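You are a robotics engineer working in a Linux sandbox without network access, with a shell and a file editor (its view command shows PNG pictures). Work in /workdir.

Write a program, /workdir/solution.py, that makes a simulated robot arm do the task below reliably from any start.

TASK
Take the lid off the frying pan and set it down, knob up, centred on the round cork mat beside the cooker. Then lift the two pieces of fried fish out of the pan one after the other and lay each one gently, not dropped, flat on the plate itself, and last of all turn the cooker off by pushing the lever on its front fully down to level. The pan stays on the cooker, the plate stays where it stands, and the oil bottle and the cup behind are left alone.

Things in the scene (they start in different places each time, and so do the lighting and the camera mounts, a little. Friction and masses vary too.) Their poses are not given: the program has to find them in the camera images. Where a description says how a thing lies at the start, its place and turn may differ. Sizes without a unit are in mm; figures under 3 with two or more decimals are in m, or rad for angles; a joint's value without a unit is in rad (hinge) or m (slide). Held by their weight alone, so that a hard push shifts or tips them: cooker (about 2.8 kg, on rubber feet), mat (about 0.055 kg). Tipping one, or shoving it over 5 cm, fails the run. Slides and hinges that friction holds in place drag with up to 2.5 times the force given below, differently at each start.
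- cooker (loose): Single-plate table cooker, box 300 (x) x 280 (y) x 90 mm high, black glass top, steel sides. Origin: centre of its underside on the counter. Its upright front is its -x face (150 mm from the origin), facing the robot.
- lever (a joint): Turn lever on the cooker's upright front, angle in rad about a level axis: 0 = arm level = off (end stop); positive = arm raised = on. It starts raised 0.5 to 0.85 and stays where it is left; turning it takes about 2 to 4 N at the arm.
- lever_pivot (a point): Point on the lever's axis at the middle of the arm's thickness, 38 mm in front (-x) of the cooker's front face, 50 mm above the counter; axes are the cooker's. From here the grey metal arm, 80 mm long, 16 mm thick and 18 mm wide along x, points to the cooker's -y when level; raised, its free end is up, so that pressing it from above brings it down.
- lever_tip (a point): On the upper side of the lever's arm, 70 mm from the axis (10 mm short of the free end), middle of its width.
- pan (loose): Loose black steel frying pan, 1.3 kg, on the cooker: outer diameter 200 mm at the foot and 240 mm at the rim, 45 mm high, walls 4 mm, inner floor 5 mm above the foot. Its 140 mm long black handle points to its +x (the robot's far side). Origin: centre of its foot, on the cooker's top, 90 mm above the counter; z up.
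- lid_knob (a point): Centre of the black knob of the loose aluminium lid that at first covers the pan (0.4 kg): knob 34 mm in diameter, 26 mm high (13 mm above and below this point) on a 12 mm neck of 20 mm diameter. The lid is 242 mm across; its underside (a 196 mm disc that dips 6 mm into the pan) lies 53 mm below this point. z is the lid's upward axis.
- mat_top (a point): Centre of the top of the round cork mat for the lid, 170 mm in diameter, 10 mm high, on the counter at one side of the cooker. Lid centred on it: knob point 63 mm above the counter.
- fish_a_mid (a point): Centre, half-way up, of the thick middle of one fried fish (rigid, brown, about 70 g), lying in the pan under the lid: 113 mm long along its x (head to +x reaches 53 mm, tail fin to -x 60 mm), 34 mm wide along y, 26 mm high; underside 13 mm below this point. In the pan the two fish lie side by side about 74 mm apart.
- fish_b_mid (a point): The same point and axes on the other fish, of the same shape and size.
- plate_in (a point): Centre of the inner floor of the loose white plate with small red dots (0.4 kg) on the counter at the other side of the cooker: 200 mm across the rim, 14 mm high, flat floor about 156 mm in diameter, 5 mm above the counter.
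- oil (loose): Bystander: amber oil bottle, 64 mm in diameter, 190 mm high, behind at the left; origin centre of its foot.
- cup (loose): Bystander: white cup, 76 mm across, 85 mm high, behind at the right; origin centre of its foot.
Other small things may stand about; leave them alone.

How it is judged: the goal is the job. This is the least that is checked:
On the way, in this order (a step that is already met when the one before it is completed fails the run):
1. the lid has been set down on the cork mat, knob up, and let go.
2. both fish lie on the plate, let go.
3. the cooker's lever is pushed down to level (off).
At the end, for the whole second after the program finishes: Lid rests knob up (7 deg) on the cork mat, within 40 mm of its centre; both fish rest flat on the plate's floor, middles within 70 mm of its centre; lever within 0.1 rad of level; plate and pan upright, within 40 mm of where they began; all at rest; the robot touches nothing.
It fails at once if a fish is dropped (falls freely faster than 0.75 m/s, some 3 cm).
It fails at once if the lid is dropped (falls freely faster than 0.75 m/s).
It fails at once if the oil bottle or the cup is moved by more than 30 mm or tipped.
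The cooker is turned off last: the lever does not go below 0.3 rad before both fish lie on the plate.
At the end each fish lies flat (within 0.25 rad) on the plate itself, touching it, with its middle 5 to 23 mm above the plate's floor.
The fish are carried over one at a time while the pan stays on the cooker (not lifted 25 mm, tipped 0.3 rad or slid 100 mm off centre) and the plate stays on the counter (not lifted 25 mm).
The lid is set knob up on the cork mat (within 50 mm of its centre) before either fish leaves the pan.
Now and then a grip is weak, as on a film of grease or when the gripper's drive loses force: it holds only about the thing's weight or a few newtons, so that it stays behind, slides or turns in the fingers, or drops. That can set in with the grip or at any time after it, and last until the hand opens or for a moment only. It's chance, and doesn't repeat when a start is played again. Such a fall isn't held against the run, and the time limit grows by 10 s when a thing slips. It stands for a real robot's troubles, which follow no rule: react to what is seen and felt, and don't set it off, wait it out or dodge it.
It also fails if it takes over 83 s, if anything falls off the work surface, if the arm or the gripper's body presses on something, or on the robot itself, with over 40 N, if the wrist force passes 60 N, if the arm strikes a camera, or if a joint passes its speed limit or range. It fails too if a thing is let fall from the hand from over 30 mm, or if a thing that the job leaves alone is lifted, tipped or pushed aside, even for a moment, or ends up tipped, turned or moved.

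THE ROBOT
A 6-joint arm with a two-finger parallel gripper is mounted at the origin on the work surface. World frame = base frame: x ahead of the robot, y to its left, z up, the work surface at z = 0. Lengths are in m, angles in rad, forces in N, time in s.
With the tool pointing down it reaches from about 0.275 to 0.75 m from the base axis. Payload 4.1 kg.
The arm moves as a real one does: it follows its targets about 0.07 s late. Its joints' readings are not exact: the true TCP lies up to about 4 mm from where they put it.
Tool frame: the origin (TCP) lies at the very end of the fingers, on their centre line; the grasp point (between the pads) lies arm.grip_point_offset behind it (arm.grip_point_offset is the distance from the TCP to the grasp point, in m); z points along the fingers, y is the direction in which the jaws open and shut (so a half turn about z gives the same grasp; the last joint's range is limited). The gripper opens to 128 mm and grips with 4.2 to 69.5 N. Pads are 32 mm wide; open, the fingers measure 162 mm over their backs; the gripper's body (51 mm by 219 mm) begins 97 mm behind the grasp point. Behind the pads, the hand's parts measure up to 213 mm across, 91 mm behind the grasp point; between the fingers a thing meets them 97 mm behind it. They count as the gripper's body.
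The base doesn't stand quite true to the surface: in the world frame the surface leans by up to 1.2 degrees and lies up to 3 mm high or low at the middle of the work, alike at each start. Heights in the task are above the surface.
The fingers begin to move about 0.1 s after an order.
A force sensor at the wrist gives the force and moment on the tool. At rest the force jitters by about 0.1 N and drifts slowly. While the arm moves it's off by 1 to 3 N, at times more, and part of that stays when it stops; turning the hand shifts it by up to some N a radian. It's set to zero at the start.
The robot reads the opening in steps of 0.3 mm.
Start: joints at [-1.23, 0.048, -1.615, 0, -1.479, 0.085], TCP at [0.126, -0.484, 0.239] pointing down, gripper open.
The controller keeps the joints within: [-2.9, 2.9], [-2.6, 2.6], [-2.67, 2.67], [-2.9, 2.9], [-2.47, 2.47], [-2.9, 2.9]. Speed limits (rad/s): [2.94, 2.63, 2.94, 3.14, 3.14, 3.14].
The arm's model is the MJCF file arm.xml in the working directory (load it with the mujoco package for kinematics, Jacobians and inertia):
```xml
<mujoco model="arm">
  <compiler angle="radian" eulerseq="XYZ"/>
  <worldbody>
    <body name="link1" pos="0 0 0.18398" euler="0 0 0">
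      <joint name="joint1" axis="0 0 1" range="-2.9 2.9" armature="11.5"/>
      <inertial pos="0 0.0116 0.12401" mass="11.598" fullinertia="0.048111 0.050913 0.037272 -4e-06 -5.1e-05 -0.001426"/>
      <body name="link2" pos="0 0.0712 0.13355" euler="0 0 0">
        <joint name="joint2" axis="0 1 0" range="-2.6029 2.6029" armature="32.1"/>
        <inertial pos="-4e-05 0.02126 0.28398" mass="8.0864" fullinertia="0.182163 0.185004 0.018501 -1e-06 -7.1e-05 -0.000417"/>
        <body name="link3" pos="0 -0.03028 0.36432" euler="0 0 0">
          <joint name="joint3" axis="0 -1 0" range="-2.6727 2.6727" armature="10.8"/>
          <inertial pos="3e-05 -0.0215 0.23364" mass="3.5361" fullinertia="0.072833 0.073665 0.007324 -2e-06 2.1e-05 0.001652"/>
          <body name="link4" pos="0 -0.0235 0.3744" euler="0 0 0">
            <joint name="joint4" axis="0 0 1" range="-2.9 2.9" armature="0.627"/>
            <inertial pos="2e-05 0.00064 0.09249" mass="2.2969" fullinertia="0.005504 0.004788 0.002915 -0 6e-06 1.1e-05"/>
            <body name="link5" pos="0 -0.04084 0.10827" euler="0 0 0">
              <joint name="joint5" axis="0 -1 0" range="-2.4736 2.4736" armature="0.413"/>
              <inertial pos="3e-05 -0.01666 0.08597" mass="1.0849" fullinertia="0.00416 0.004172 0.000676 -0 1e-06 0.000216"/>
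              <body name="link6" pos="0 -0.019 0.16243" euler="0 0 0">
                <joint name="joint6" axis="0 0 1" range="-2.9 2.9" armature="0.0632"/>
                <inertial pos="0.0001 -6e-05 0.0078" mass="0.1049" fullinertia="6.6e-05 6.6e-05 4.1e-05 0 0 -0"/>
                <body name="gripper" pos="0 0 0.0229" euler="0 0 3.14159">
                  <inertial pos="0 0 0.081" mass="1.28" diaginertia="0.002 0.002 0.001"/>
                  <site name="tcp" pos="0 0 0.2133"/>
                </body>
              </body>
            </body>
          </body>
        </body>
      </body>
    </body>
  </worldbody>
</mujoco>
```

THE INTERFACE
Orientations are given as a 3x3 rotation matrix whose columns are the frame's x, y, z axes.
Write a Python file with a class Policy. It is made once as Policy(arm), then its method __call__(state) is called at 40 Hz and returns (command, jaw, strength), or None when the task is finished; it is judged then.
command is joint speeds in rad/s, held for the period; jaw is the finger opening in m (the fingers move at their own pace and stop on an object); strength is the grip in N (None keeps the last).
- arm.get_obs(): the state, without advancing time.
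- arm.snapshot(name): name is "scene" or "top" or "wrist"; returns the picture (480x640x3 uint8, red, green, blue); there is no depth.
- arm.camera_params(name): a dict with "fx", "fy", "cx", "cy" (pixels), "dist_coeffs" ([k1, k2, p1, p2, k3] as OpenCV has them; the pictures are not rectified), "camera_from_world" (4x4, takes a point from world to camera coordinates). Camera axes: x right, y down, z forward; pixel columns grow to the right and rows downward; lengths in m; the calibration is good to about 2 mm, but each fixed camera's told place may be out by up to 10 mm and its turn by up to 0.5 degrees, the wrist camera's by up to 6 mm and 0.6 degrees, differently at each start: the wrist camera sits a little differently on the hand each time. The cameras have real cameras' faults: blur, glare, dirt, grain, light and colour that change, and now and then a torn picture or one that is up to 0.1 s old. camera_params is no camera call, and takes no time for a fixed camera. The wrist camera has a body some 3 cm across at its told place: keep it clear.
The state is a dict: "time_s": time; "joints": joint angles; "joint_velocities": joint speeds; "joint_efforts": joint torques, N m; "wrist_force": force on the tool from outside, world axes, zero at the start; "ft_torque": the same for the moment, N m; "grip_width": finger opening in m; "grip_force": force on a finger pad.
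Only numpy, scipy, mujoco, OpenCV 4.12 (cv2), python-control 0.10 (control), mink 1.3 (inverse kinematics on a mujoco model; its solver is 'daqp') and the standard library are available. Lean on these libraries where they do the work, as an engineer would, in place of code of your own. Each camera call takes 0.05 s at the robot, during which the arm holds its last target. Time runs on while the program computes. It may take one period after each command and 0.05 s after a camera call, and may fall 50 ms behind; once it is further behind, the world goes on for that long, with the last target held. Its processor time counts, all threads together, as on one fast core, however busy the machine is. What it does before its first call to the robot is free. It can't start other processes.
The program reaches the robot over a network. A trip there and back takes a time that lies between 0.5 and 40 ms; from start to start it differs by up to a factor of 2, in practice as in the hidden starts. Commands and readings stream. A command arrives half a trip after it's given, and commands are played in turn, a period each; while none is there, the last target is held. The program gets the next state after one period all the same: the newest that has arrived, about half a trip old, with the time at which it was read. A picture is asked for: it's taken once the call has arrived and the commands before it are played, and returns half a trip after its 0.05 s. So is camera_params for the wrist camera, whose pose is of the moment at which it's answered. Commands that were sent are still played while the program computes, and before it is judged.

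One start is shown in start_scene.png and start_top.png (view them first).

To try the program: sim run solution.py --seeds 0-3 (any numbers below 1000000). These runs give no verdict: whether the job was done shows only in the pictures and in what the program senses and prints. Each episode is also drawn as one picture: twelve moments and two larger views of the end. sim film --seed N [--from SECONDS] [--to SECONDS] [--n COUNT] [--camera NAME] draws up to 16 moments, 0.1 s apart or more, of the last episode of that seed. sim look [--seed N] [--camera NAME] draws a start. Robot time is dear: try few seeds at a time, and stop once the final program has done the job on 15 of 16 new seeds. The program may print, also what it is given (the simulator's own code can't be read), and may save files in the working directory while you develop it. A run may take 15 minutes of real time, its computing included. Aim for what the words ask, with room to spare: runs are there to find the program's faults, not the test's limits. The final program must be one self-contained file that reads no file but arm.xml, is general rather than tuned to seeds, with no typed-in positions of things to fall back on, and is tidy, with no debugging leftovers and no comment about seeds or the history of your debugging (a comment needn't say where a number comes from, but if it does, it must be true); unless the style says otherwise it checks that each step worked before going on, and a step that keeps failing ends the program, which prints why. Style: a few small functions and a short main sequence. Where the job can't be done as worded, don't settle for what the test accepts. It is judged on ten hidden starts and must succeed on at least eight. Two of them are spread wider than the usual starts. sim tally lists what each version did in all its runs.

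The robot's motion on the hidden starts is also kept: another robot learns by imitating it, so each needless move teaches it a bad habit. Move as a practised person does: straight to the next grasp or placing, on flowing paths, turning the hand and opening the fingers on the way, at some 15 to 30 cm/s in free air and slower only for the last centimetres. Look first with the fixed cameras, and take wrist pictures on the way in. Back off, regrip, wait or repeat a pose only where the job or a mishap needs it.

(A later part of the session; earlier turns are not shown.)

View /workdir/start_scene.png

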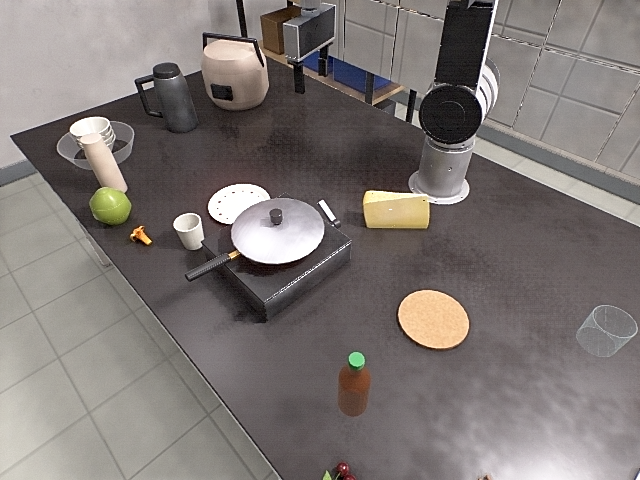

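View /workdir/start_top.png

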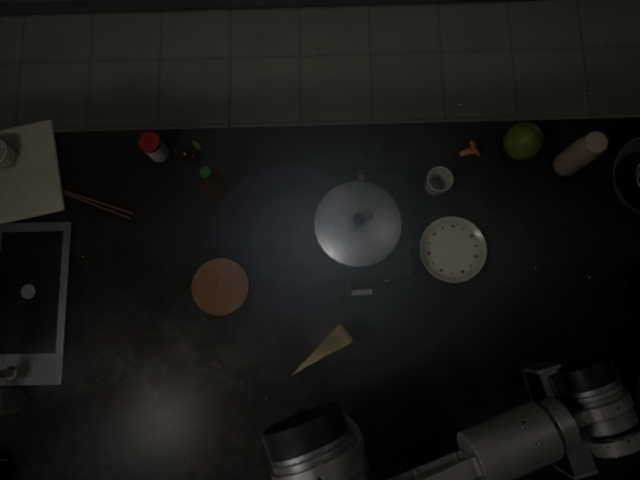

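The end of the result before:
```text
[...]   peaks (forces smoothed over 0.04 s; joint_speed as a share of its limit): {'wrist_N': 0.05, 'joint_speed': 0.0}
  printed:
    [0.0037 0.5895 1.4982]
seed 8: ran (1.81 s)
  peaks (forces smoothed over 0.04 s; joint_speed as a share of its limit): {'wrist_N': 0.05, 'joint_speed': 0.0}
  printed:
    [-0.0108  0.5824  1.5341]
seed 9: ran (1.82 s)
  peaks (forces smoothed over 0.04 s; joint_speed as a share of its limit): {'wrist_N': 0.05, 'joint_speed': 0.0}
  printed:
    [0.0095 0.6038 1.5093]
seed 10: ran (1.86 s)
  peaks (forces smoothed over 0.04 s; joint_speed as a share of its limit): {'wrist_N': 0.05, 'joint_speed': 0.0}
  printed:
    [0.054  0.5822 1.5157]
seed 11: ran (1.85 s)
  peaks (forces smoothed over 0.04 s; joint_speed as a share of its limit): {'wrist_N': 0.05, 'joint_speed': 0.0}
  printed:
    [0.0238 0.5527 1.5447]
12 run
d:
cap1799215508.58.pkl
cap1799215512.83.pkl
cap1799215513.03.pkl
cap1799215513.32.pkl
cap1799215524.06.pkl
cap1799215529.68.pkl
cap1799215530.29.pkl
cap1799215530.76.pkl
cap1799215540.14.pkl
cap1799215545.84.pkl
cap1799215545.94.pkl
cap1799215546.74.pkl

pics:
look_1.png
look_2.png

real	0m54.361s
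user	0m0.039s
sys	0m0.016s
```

```bash
cd /workdir; cat > v.py <<'E'
import pickle,glob,cv2,numpy as np
F=sorted(glob.glob('d/cap*'))
Ds=[pickle.load(open(f,'rb')) for f in F]
for n in('top','scene'):
    ims=[]
    for D in Ds:
        im=D[n][0].astype(float)
        print(n,im.mean().round(),np.linalg.inv(D[n+'_p']['camera_from_world'])[:3,3].round(3))
        ims.append(D[n][0][60:420,100:560] if n=='top' else D[n][0][120:480,120:580])
    M=np.vstack([np.hstack(ims[i:i+4]) for i in (0,4,8)])
    cv2.imwrite(f'pics/{n}.png',M[...,::-1])
E
python v.py
```

View /workdir/pics/top.png

View /workdir/pics/scene.png

```text
top 96.0 [0.303 0.029 1.575]
top 127.0 [0.309 0.007 1.596]
top 124.0 [ 0.333 -0.004  1.612]
top 106.0 [ 3.04e-01 -1.00e-03  1.58e+00]
top 120.0 [ 0.32  -0.     1.597]
top 147.0 [0.309 0.007 1.605]
top 119.0 [0.299 0.013 1.575]
top 126.0 [0.287 0.006 1.584]
top 37.0 [0.305 0.02  1.612]
top 137.0 [ 0.302 -0.002  1.596]
top 190.0 [0.322 0.004 1.593]
top 226.0 [0.314 0.009 1.61 ]
scene 132.0 [1.041 0.563 0.873]
scene 138.0 [1.055 0.541 0.876]
scene 145.0 [1.044 0.571 0.868]
scene 140.0 [1.026 0.571 0.867]
scene 134.0 [1.068 0.561 0.865]
scene 124.0 [1.069 0.565 0.871]
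scene 130.0 [1.058 0.573 0.88 ]
scene 113.0 [1.029 0.551 0.849]
scene 138.0 [1.057 0.583 0.867]
scene 136.0 [1.066 0.558 0.852]
scene 139.0 [1.024 0.564 0.878]
scene 108.0 [1.036 0.557 0.881]
```

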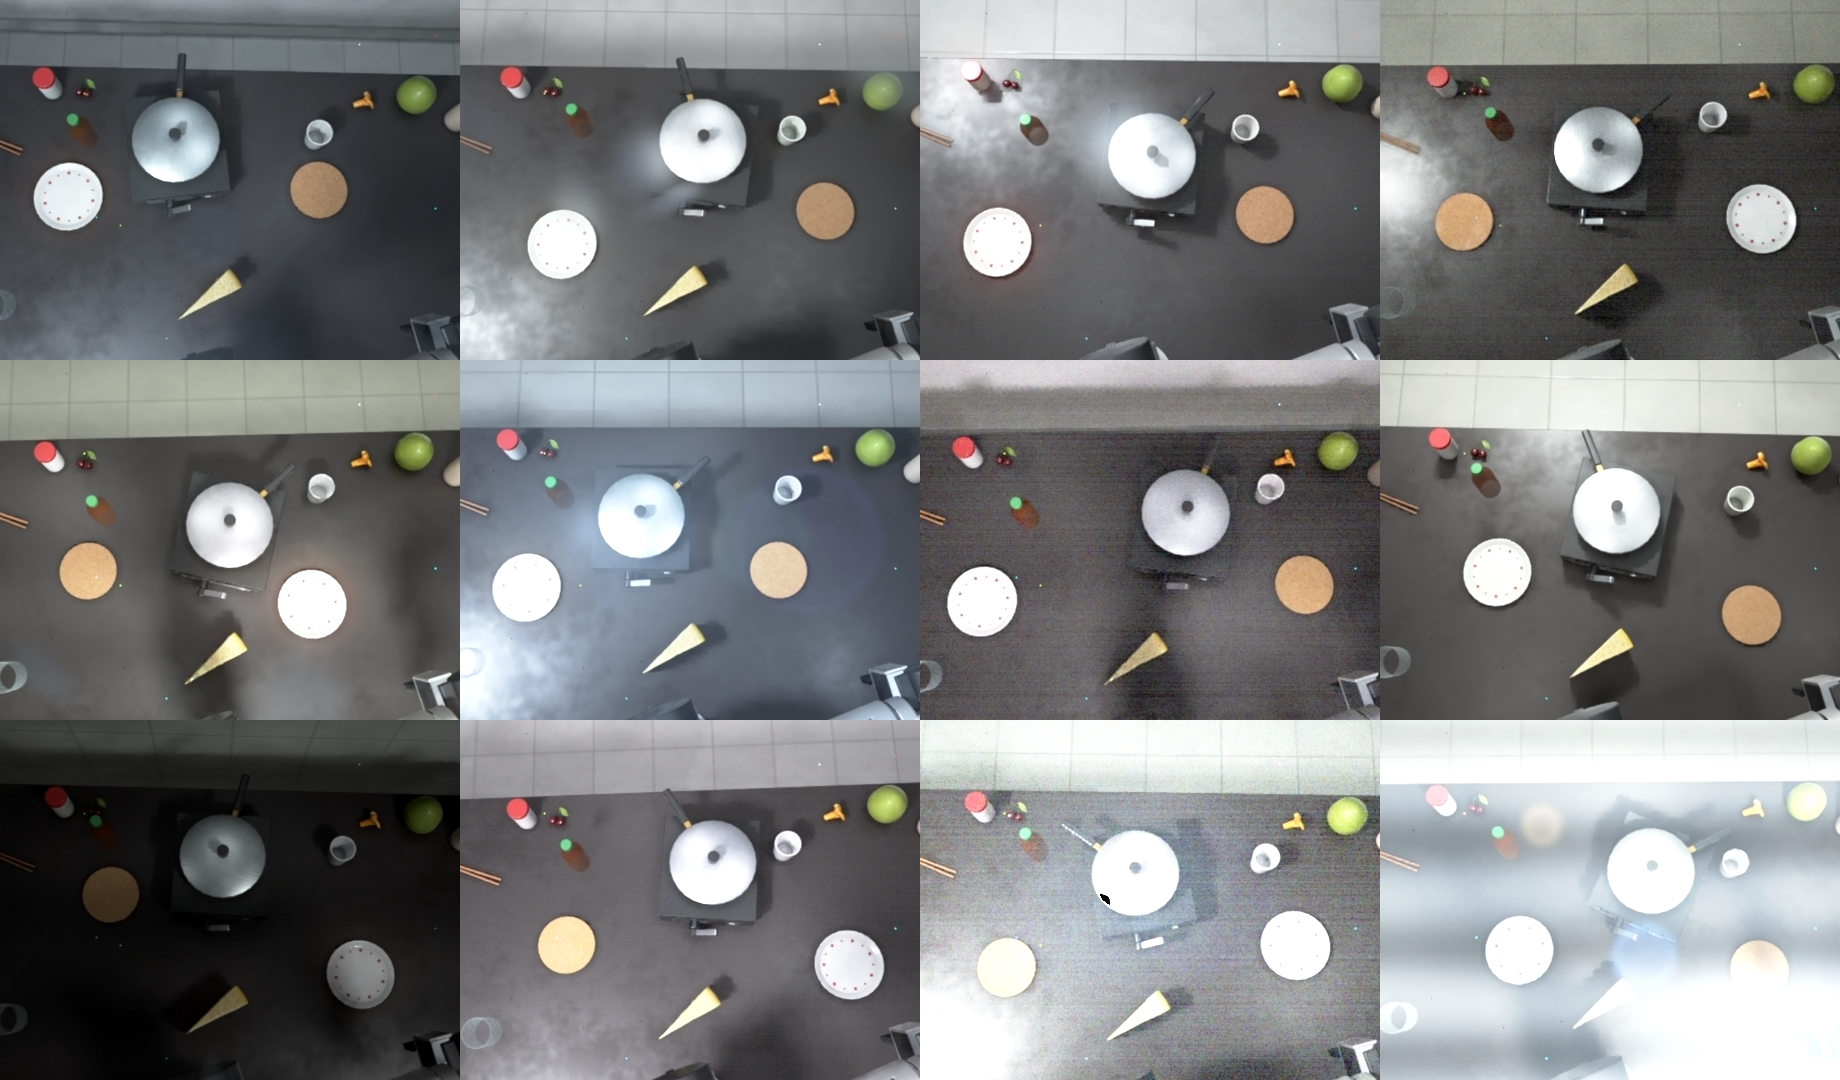

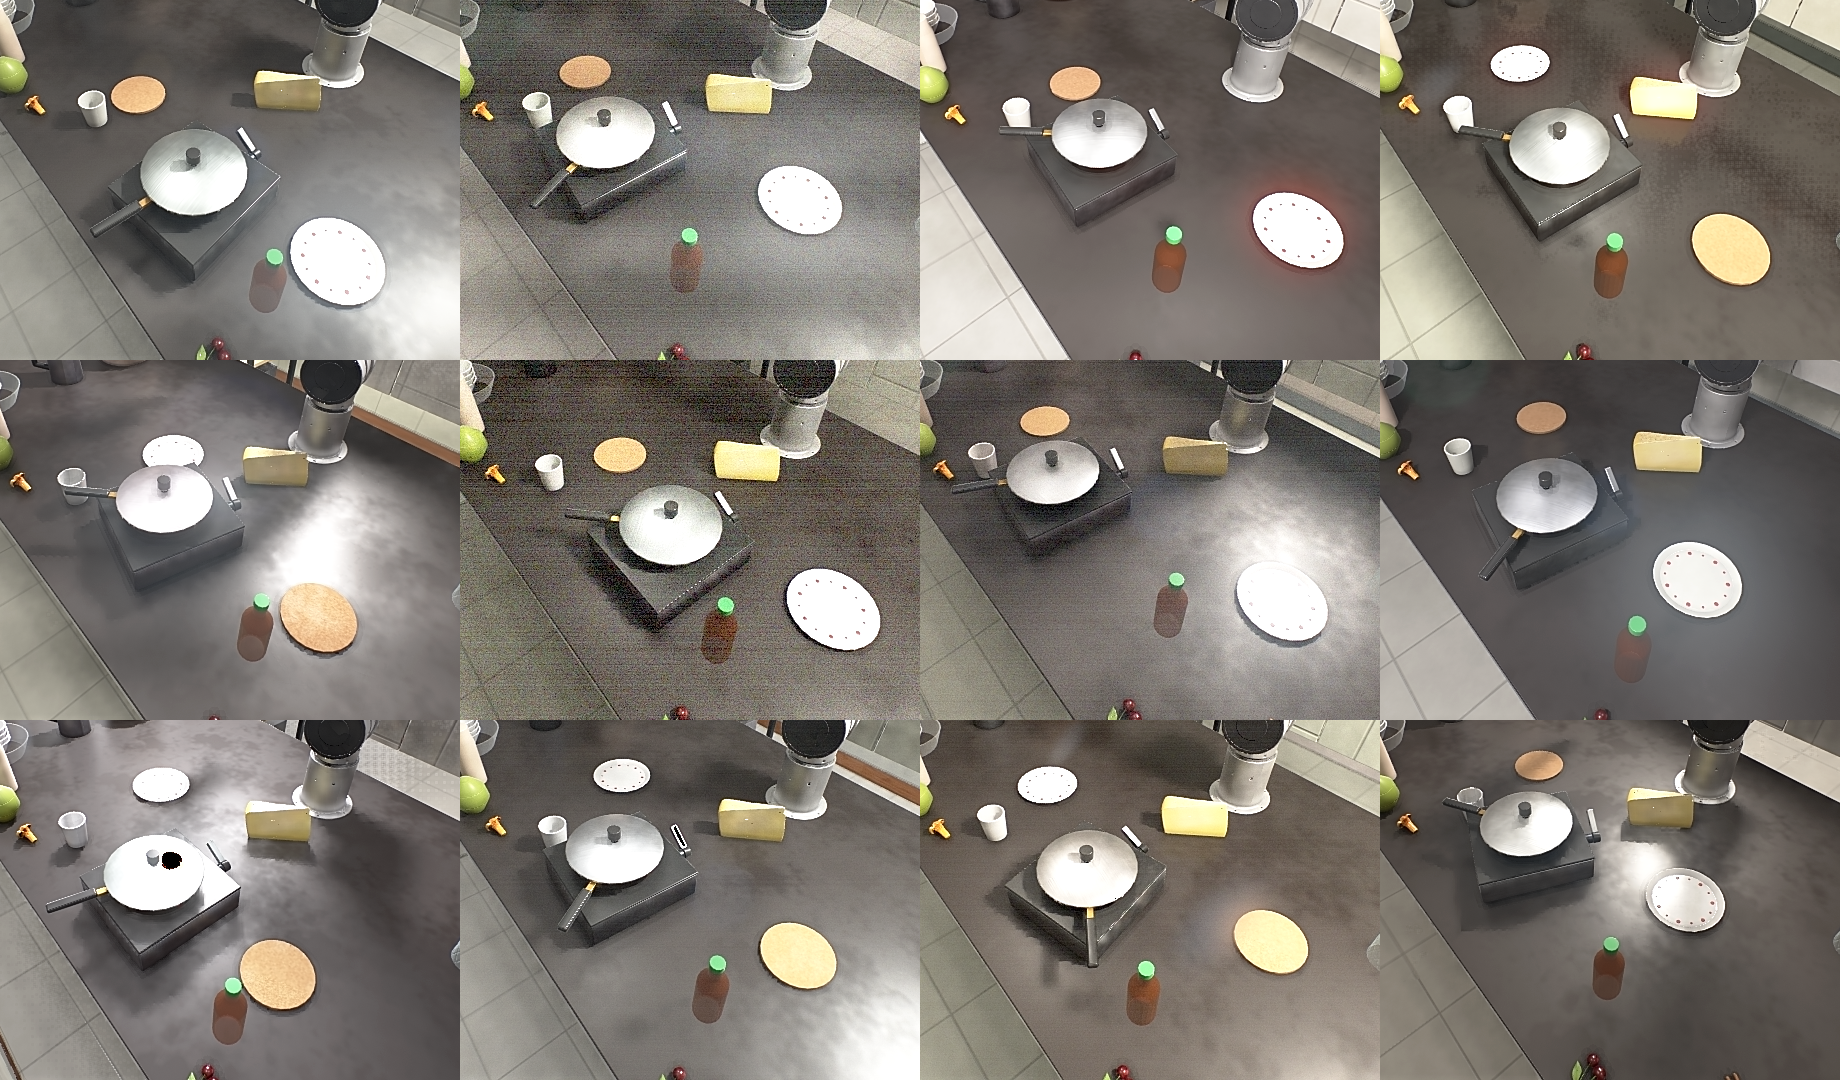

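```bash
cd /workdir; cat > p1.py <<'E'
import pickle,glob,cv2,numpy as np,time,mujoco
cv2.setNumThreads(1)
np.set_printoptions(precision=4,suppress=True,linewidth=200)
Ds=[pickle.load(open(f,'rb')) for f in sorted(glob.glob('d/cap*'))]
m=mujoco.MjModel.from_xml_path('arm.xml');d=mujoco.MjData(m)
for D in Ds:
    d.qpos[:]=D['st']['joints'];mujoco.mj_kinematics(m,d)
    T=np.eye(4);T[:3,:3]=d.site_xmat[0].reshape(3,3);T[:3,3]=d.site_xpos[0]
    C=np.linalg.inv(T)@np.linalg.inv(D['wrist_p']['camera_from_world'])
    print(C[:3,3],cv2.Rodrigues(C[:3,:3])[0].ravel(),D['wrist_p']['fx'],D['wrist_p']['cx'])
print(T,C)
M=np.vstack([np.hstack([D['wrist'][0][220:420] for D in Ds[i:i+3]]) for i in (0,3,6,9)])
cv2.imwrite('pics/w.png',M[...,::-1])
E
python p1.py
```

View /workdir/pics/w.png

```text
[ 0.0766 -0.0137 -0.1939] [-0.194  -0.1943  1.5604] 391.39 319.61
[ 0.0766 -0.0138 -0.1939] [-0.1941 -0.1943  1.5604] 391.39 319.61
[ 0.0766 -0.0137 -0.1939] [-0.194  -0.1943  1.5604] 391.39 319.61
[ 0.0766 -0.0137 -0.1939] [-0.194  -0.1943  1.5604] 391.39 319.61
[ 0.0766 -0.0137 -0.1939] [-0.194  -0.1943  1.5604] 391.39 319.61
[ 0.0766 -0.0137 -0.1939] [-0.194  -0.1943  1.5604] 391.39 319.61
[ 0.0766 -0.0138 -0.1939] [-0.194  -0.1943  1.5604] 391.39 319.61
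[ 0.0766 -0.0138 -0.1939] [-0.194  -0.1943  1.5604] 391.39 319.61
[ 0.0766 -0.0137 -0.194 ] [-0.194  -0.1943  1.5604] 391.39 319.61
[ 0.0766 -0.0137 -0.194 ] [-0.194  -0.1943  1.5604] 391.39 319.61
[ 0.0766 -0.0137 -0.1939] [-0.1941 -0.1943  1.5604] 391.39 319.61
[ 0.0766 -0.0137 -0.1939] [-0.194  -0.1943  1.5604] 391.39 319.61
[[ 0.253  -0.9675 -0.0005  0.1263]
 [-0.9675 -0.253   0.0015 -0.4832]
 [-0.0015  0.0001 -1.      0.2378]
 [ 0.      0.      0.      1.    ]] [[ 0.0016 -0.9696 -0.2449  0.0766]
 [ 1.      0.0017  0.     -0.0137]
 [ 0.0004 -0.2449  0.9696 -0.1939]
 [ 0.      0.      0.      1.    ]]
```

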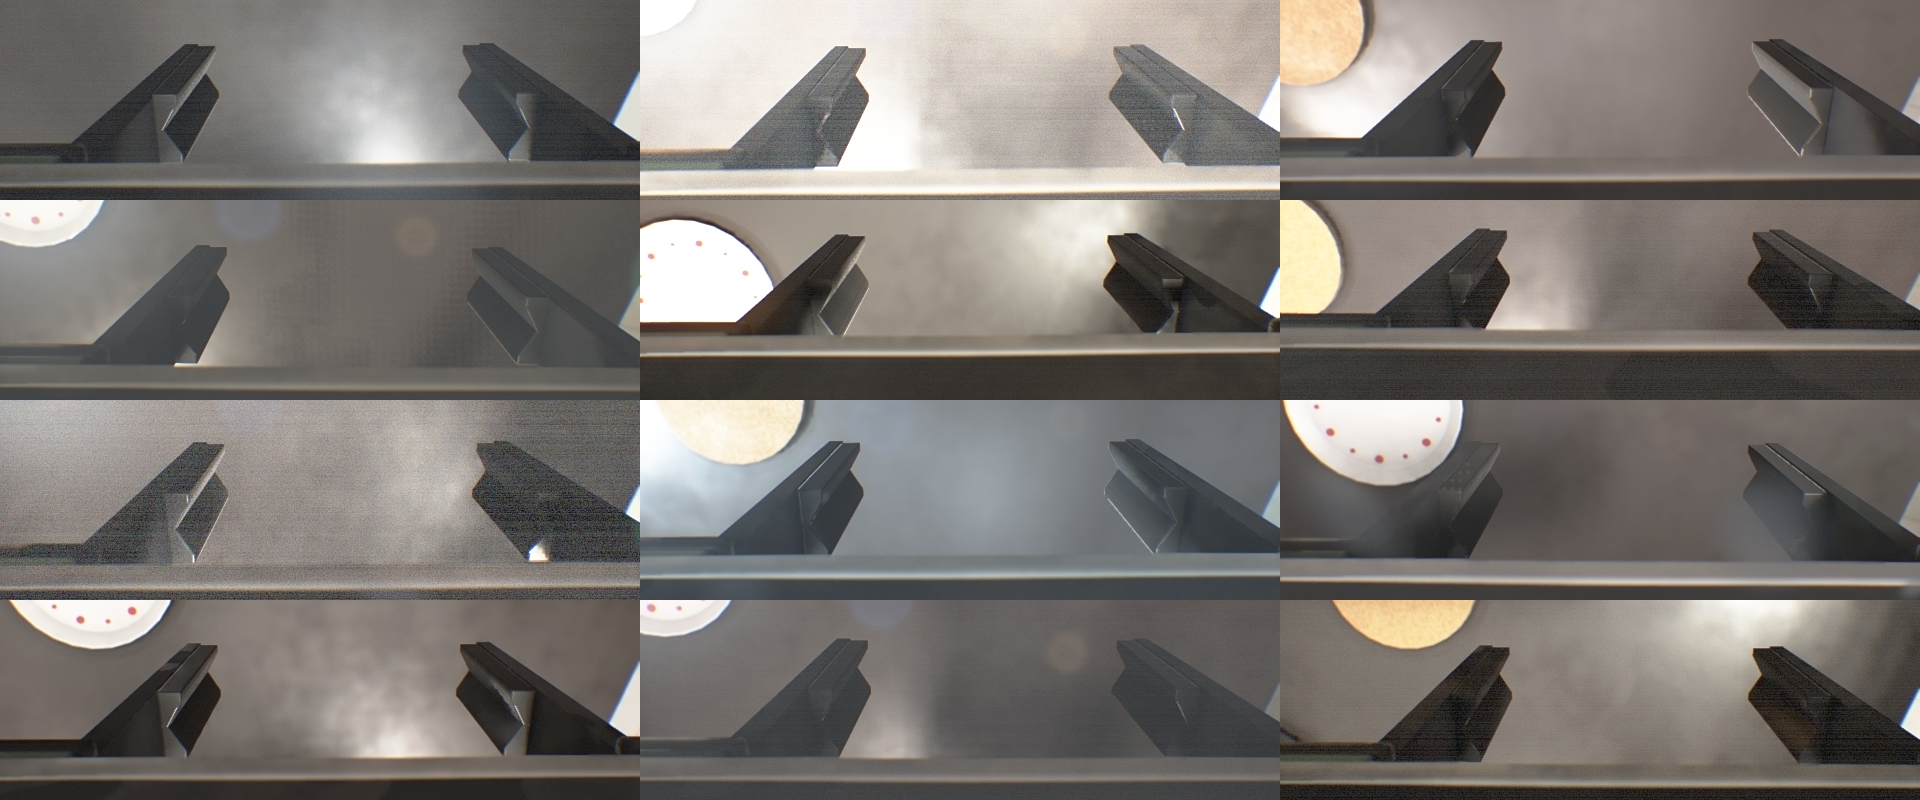

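```bash
cd /workdir; cat > vis0.py <<'E'
import cv2,numpy as np
class View:
    def __init__(s,image,p,T=None):
        s.image=image; s.K=np.array([[p['fx'],0,p['cx']],[0,p['fy'],p['cy']],[0,0,1]]); s.dist=np.array(p['dist_coeffs'],float)
        s.T=np.array(p['camera_from_world']) if T is None else T
    def project(s,P):
        P=np.asarray(P,float).reshape(-1,3)@s.T[:3,:3].T+s.T[:3,3]
        return cv2.projectPoints(P,np.zeros(3),np.zeros(3),s.K,s.dist)[0].reshape(-1,2)
    def plane(s,c,half,res):
        n=(2*np.round(np.array(half)/res)+1).astype(int); o=np.array(c[:2])-(n//2)*res
        R=s.T[:3,:3]
        H=np.c_[R[:,0]*res,R[:,1]*res,R@[*o,c[2]]+s.T[:3,3]]
        mx,my=cv2.initUndistortRectifyMap(s.K,s.dist,np.linalg.inv(H),np.eye(3),tuple(n),cv2.CV_32FC1)
        return cv2.remap(s.image,mx,my,cv2.INTER_LINEAR,borderMode=cv2.BORDER_REPLICATE).astype(np.float32),o
def grad(a,sig):
    a=cv2.GaussianBlur(a,(0,0),sig); return np.dstack([cv2.Sobel(a,-1,1,0),cv2.Sobel(a,-1,0,1)])
def edges(a,sig=1.):
    g=grad(a,sig); m=np.hypot(g[...,0],g[...,1]); return g/(m+2*np.median(m[::3,::3])+1)[...,None]
def disc(r,res):
    n=int(r/res)+3; y,x=np.mgrid[-n:n+1,-n:n+1]*res
    g=grad(np.clip((r-np.hypot(x,y))/res+.5,0,1).astype(np.float32),.6); return g/np.hypot(g[...,0],g[...,1]).sum()
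def match(f,t):
    n=len(t)//2
    return cv2.matchTemplate(cv2.copyMakeBorder(f,n,n,n,n,cv2.BORDER_CONSTANT),t,cv2.TM_CCORR)
E
cat > p2.py <<'E'
import pickle,glob,time
from vis0 import *
cv2.setNumThreads(1)
np.set_printoptions(precision=3,suppress=True,linewidth=200)
Ds=[pickle.load(open(f,'rb')) for f in sorted(glob.glob('d/cap*'))]
for D in Ds:
    t=time.time(); print()
    for name,r,z,w in(('lid',.121,.137,(.33,.33,.33)),('plate',.1,.014,(.2,.3,.5)),('mat',.085,.01,(1,0,-1))):
        res=.004;S=[]
        for c in('top','scene'):
            im,o=View(D[c][0],D[c+'_p']).plane((.52,0,z),(.4,.68),res)
            S.append(match(edges(im@np.float32(w)),disc(r,res)))
        tot=sum(cv2.dilate(s,np.ones((9,9))) for s in S)+.01*S[0]
        j,i=np.unravel_index(tot.argmax(),tot.shape)
        out=[]
        for s in S:
            sub=s[j-5:j+6,i-5:i+6];b,a=np.unravel_index(sub.argmax(),sub.shape);out.append(np.r_[o+res*np.array([i-5+a,j-5+b]),sub.max()])
        b=tot.max();tot[max(j-15,0):j+16,max(i-15,0):i+16]=0
        print(name,out[0],out[1],(out[1]-out[0])[:2],round(b,2),round(tot.max(),2))
    print(time.time()-t)
E
python p2.py
```

```text

lid [0.676 0.124 0.915] [0.692 0.116 0.871] [ 0.016 -0.008] 1.8 0.62
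plate [0.532 0.444 0.962] [0.548 0.428 0.859] [ 0.016 -0.016] 1.83 1.15
mat [ 0.568 -0.292  0.956] [ 0.584 -0.3    0.961] [ 0.016 -0.008] 1.93 0.94
0.43199968338012695

lid [ 0.68 -0.06  0.92] [ 0.672 -0.064  0.83 ] [-0.008 -0.004] 1.76 0.68
plate [0.396 0.344 0.923] [0.384 0.34  0.841] [-0.012 -0.004] 1.77 0.83
mat [ 0.504 -0.432  0.957] [ 0.496 -0.432  0.845] [-0.008  0.   ] 1.81 0.75
0.3826110363006592

lid [ 0.62  -0.04   0.902] [ 0.616 -0.032  0.913] [-0.004  0.008] 1.82 0.88
plate [0.376 0.412 0.946] [0.376 0.42  0.948] [0.    0.008] 1.9 1.12
mat [ 0.468 -0.38   0.948] [ 0.472 -0.372  0.958] [0.004 0.008] 1.92 0.74
0.3925046920776367

lid [0.652 0.036 0.905] [0.64  0.04  0.857] [-0.012  0.004] 1.77 0.57
plate [ 0.472 -0.436  0.923] [ 0.464 -0.424  0.937] [-0.008  0.012] 1.87 0.69
mat [0.464 0.432 0.903] [0.456 0.436 0.95 ] [-0.008  0.004] 1.86 0.8
0.36977219581604004

lid [ 0.624 -0.032  0.925] [ 0.624 -0.04   0.711] [ 0.    -0.008] 1.65 0.75
plate [ 0.404 -0.268  0.938] [ 0.392 -0.292  0.577] [-0.012 -0.024] 1.52 0.79
mat [0.524 0.388 0.964] [0.516 0.384 0.961] [-0.008 -0.004] 1.93 0.79
0.38344597816467285

lid [0.632 0.1   0.891] [0.632 0.092 0.772] [ 0.    -0.008] 1.67 0.64
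plate [0.444 0.448 0.9  ] [0.44  0.44  0.858] [-0.004 -0.008] 1.77 0.8
mat [ 0.492 -0.304  0.951] [ 0.496 -0.312  0.779] [ 0.004 -0.008] 1.74 0.66
0.37163209915161133

lid [ 0.66  -0.136  0.893] [ 0.664 -0.14   0.836] [ 0.004 -0.004] 1.74 0.57
plate [0.432 0.448 0.923] [0.432 0.448 0.668] [0. 0.] 1.6 0.72
mat [ 0.468 -0.488  0.877] [ 0.476 -0.492  0.898] [ 0.008 -0.004] 1.78 0.69
0.385181188583374

lid [ 0.66  -0.024  0.933] [ 0.648 -0.02   0.917] [-0.012  0.004] 1.86 0.6
plate [0.492 0.32  0.953] [0.484 0.328 0.951] [-0.008  0.008] 1.91 0.84
mat [ 0.392 -0.424  0.969] [ 0.376 -0.42   0.949] [-0.016  0.004] 1.93 0.95
0.367281436920166

lid [ 0.692 -0.004  0.922] [ 0.7   -0.004  0.739] [0.008 0.   ] 1.67 0.84
plate [ 0.376 -0.42   0.951] [ 0.38  -0.424  0.874] [ 0.004 -0.004] 1.83 0.92
mat [0.6   0.332 0.935] [0.612 0.336 0.966] [0.012 0.004] 1.91 0.85
0.37923622131347656

lid [ 0.672 -0.064  0.924] [ 0.676 -0.06   0.849] [0.004 0.004] 1.78 0.67
plate [ 0.384 -0.448  0.942] [ 0.388 -0.448  0.927] [0.004 0.   ] 1.88 0.86
mat [0.468 0.376 0.944] [0.476 0.38  0.941] [0.008 0.004] 1.89 0.8
0.380908727645874

lid [0.664 0.032 0.751] [0.652 0.032 0.873] [-0.012  0.   ] 1.63 0.48
plate [ 0.484 -0.44   0.866] [ 0.472 -0.436  0.929] [-0.012  0.004] 1.8 0.72
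mat [0.408 0.404 0.475] [0.396 0.408 0.862] [-0.012  0.004] 1.34 0.57
0.3685188293457031

lid [ 0.62  -0.12   0.815] [ 0.632 -0.132  0.879] [ 0.012 -0.012] 1.7 0.74
plate [0.408 0.264 0.83 ] [0.416 0.252 0.611] [ 0.008 -0.012] 1.45 0.64
mat [ 0.352 -0.448  0.593] [ 0.356 -0.464  0.947] [ 0.004 -0.016] 1.55 0.72
0.3772163391113281
```

```bash
cd /workdir; cat > mot0.py <<'E'
import mujoco, mink, pickle, time
DT=.025
def down(yaw):
    c,s=np.cos(yaw),np.sin(yaw); return np.array([[c,s,0],[s,-c,0],[0,0,-1.]])
class Robot:
    def __init__(s,arm):
        s.arm=arm; s.model=mujoco.MjModel.from_xml_path('arm.xml'); s.data=mujoco.MjData(s.model)
        s.cfg=mink.Configuration(s.model); s.task=mink.FrameTask('tcp','site',1.,.5,lm_damping=1e-3); s.lim=[mink.ConfigurationLimit(s.model)]
        s.jaw,s.strength=.128,30; s.log=[]; s.pics=[]
    def tool(s):
        s.data.qpos[:]=s.state['joints']; mujoco.mj_kinematics(s.model,s.data)
        T=np.eye(4);T[:3,:3]=s.data.site_xmat[0].reshape(3,3);T[:3,3]=s.data.site_xpos[0];return T
    def begin(s):
        s.cfg.update(s.state['joints']);T=s.tool();s.pose=np.r_[T[:3,3],np.arctan2(T[1,0],T[0,0])]
    def step(s,p):
        q=s.cfg.q.copy(); s.pose=np.array(p)
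        s.task.set_target(mink.SE3.from_rotation_and_translation(mink.SO3.from_matrix(down(p[3])),s.pose[:3]))
        for _ in range(2): s.cfg.integrate_inplace(mink.solve_ik(s.cfg,[s.task],DT,'daqp',1e-6,limits=s.lim),DT)
        st=s.state
        s.log.append(np.r_[st['time_s'],p,s.tool()[:3,3],st['wrist_force'],st['grip_width'],st['grip_force'],st['ft_torque']])
        return (s.cfg.q-q)/DT,s.jaw,s.strength
    def wait(s,t):
        for _ in range(round(t/DT)): yield s.step(s.pose)
    def move(s,*legs):
        P=[s.pose]
        for p,v in legs:
            d=np.array(p)-P[-1];n=int(max(np.linalg.norm(d[:3])/v,abs(d[3])/1.2)/DT)+1
            P+=list(np.linspace(P[-1],p,n+1)[1:])
        w=np.hanning(19);P=np.pad(P,((17,17),(0,0)),'edge')
        for p in np.array([np.convolve(c,w/w.sum(),'valid') for c in P.T]).T: yield s.step(p)
    def touch(s,zmin,v=.015,F=4):
        yield from s.wait(.2)
        f0=s.state['wrist_force'][2]
        while s.pose[2]>zmin and s.state['wrist_force'][2]-f0<F: yield s.step(s.pose-[0,0,v*DT,0])
        p=s.tool()[:3,3].copy();print('touch',p.round(4));return p
    def look(s,n,tag):
        v=View(s.arm.snapshot(n),p:=s.arm.camera_params(n)); s.pics.append((tag,n,v.image,p,s.tool(),s.state['grip_width']));return v
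def find(views,r,z,w):
    res=.004;S=[]
    for v in views:
        im,o=v.plane((.52,0,z),(.4,.68),res);S.append(match(edges(im@np.float32(w)),disc(r,res)))
    tot=sum(cv2.dilate(s,np.ones((9,9))) for s in S)+.01*S[0]
    j,i=np.unravel_index(tot.argmax(),tot.shape);return o+res*np.array([i,j])
def fine(v,c,r,z,w,sign=1,half=.04):
    im,o=v.plane((*c,z),(r+half,r+half),.001);S=sign*match(edges(im@np.float32(w),1.5),disc(r,.001));k=int(r/.001)
    S=S[k:-k,k:-k];j,i=np.unravel_index(S.argmax(),S.shape);return o+.001*(np.array([i,j])+k),S.max()
def main(r):
    r.begin(); V=[r.look('top','start'),r.look('scene','start')];r.look('wrist','start')
    lid=find(V,.121,.137,(.33,.33,.33));plate=find(V,.1,.014,(.2,.3,.5));mat=find(V,.085,.01,(1,0,-1))
    yield from r.move(((lid[0]-.06,lid[1],.27,0),.28));yield from r.wait(.15)
    v=r.look('wrist','lid');l,sc=fine(v,lid,.121,.137,(.33,.33,.33));k,s2=fine(v,l,.017,.195,(.33,.33,.33),-1,.015)
    print('lid',lid,l,sc,k,s2,plate,mat);plate+=l-lid;mat+=l-lid
    r.jaw=.07
    yield from r.move(((*k,.22,0),.2),((*k,.168,0),.1))
    r.jaw=0;yield from r.wait(.9);print('w',r.state['grip_width']);r.look('wrist','held')
    yield from r.move(((*k,.205,0),.15),((*mat,.205,0),.25),((*mat,.065,0),.2))
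    yield from r.touch(.03)
    r.jaw=.07;yield from r.wait(.6);r.look('top','open');r.look('scene','open')
    yield from r.move(((*mat,.2,0),.25),((lid[0]-.04,lid[1],.2,0),.28));yield from r.wait(.15)
    r.look('wrist','fish');r.jaw=0
    yield from r.move(((lid[0]-.2,lid[1],.2,0),.28));yield from r.wait(.15)
    r.look('wrist','lever');r.look('scene','lever')
    if TOUCH:
        yield from r.move(((*plate,.2,0),.28),((*plate,.025,0),.2));yield from r.touch(-.02)
        yield from r.move(((*plate,.2,0),.28),((*mat,.2,0),.28),((*mat,.095,0),.2));yield from r.touch(.05)
        yield from r.move(((*mat,.2,0),.28),((*l,.2,0),.28),((*l,.14,0),.2));yield from r.touch(.08)
        yield from r.move(((*l,.2,0),.28))
TOUCH=True
class Policy:
    def __init__(s,arm): cv2.setNumThreads(1);s.r=Robot(arm);s.g=main(s.r)
    def __call__(s,st):
        s.r.state=st;c=next(s.g,None)
        if c is None: pickle.dump((np.array(s.r.log),s.r.pics),open(f'd/ex{time.time():.2f}.pkl','wb'))
        return c
E
cat vis0.py mot0.py > ex.py; sim run ex.py --seeds 0-2 --film
```

```text
seed 0: ran (33.12 s, 0.27 s of it while the program computed)
  peaks (forces smoothed over 0.04 s; joint_speed as a share of its limit): {'wrist_N': 32.22, 'joint_speed': 0.35}
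  printed:
    lid [ 0.68 -0.06] [ 0.671 -0.058] 0.89277 [ 0.674 -0.06 ] 0.9641351 [0.396 0.344] [ 0.504 -0.432]
    w 0.033562
    touch [ 0.4956 -0.4305  0.0526]
    touch [0.3877 0.3466 0.0068]
    touch [ 0.4956 -0.4304  0.0795]
    touch [ 0.6717 -0.058   0.096 ]
seed 1: stopped at 31.17 s: the force at the wrist passed 60 N (31.17 s, 0.21 s of it while the program computed)
  peaks (forces smoothed over 0.04 s; joint_speed as a share of its limit): {'wrist_N': 69.12, 'joint_speed': 0.35}
  printed:
    lid [0.676 0.124] [0.68  0.115] 0.7081807 [0.682 0.116] 0.75090253 [0.532 0.444] [ 0.568 -0.292]
    w 0.033562
    touch [ 0.5727 -0.3013  0.0319]
    touch [0.5366 0.4355 0.0053]
    touch [ 0.5727 -0.3013  0.0521]
seed 2: ran (32.69 s, 0.22 s of it while the program computed)
  peaks (forces smoothed over 0.04 s; joint_speed as a share of its limit): {'wrist_N': 27.11, 'joint_speed': 0.33}
  printed:
    lid [0.652 0.036] [0.636 0.028] 0.8439212 [0.638 0.029] 0.6757461 [ 0.472 -0.436] [0.464 0.432]
    w 0.033562
    touch [0.4486 0.4247 0.0501]
    touch [ 0.4566 -0.4446  0.0091]
    touch [0.4485 0.4245 0.0768]
    touch [0.6368 0.0281 0.1218]
seed 0 drawn, picture: /workdir/pics/film_15_0.png
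seed 1 drawn, picture: /workdir/pics/film_15_1.png
seed 2 drawn, picture: /workdir/pics/film_15_2.png
3 run
```

```bash
cd /workdir; cat > v2.py <<'E'
import pickle,glob,cv2,numpy as np
for k,f in enumerate(sorted(glob.glob('d/ex*'))):
    L,P=pickle.load(open(f,'rb')); ims=[p[2] for p in P[3:]]; print([p[:2] for p in P[3:]])
    ims=[ims[i] for i in (0,1,2,4,5,6)]
    cv2.imwrite(f'pics/e{k}.png',np.vstack([np.hstack(ims[:3]),np.hstack(ims[3:])])[...,::-1])
E
python v2.py
```

View /workdir/pics/e0.png

View /workdir/pics/e1.png

View /workdir/pics/film_15_1.png

```text
[('lid', 'wrist'), ('held', 'wrist'), ('open', 'top'), ('open', 'scene'), ('fish', 'wrist'), ('lever', 'wrist'), ('lever', 'scene')]
[('lid', 'wrist'), ('held', 'wrist'), ('open', 'top'), ('open', 'scene'), ('fish', 'wrist'), ('lever', 'wrist'), ('lever', 'scene')]
```

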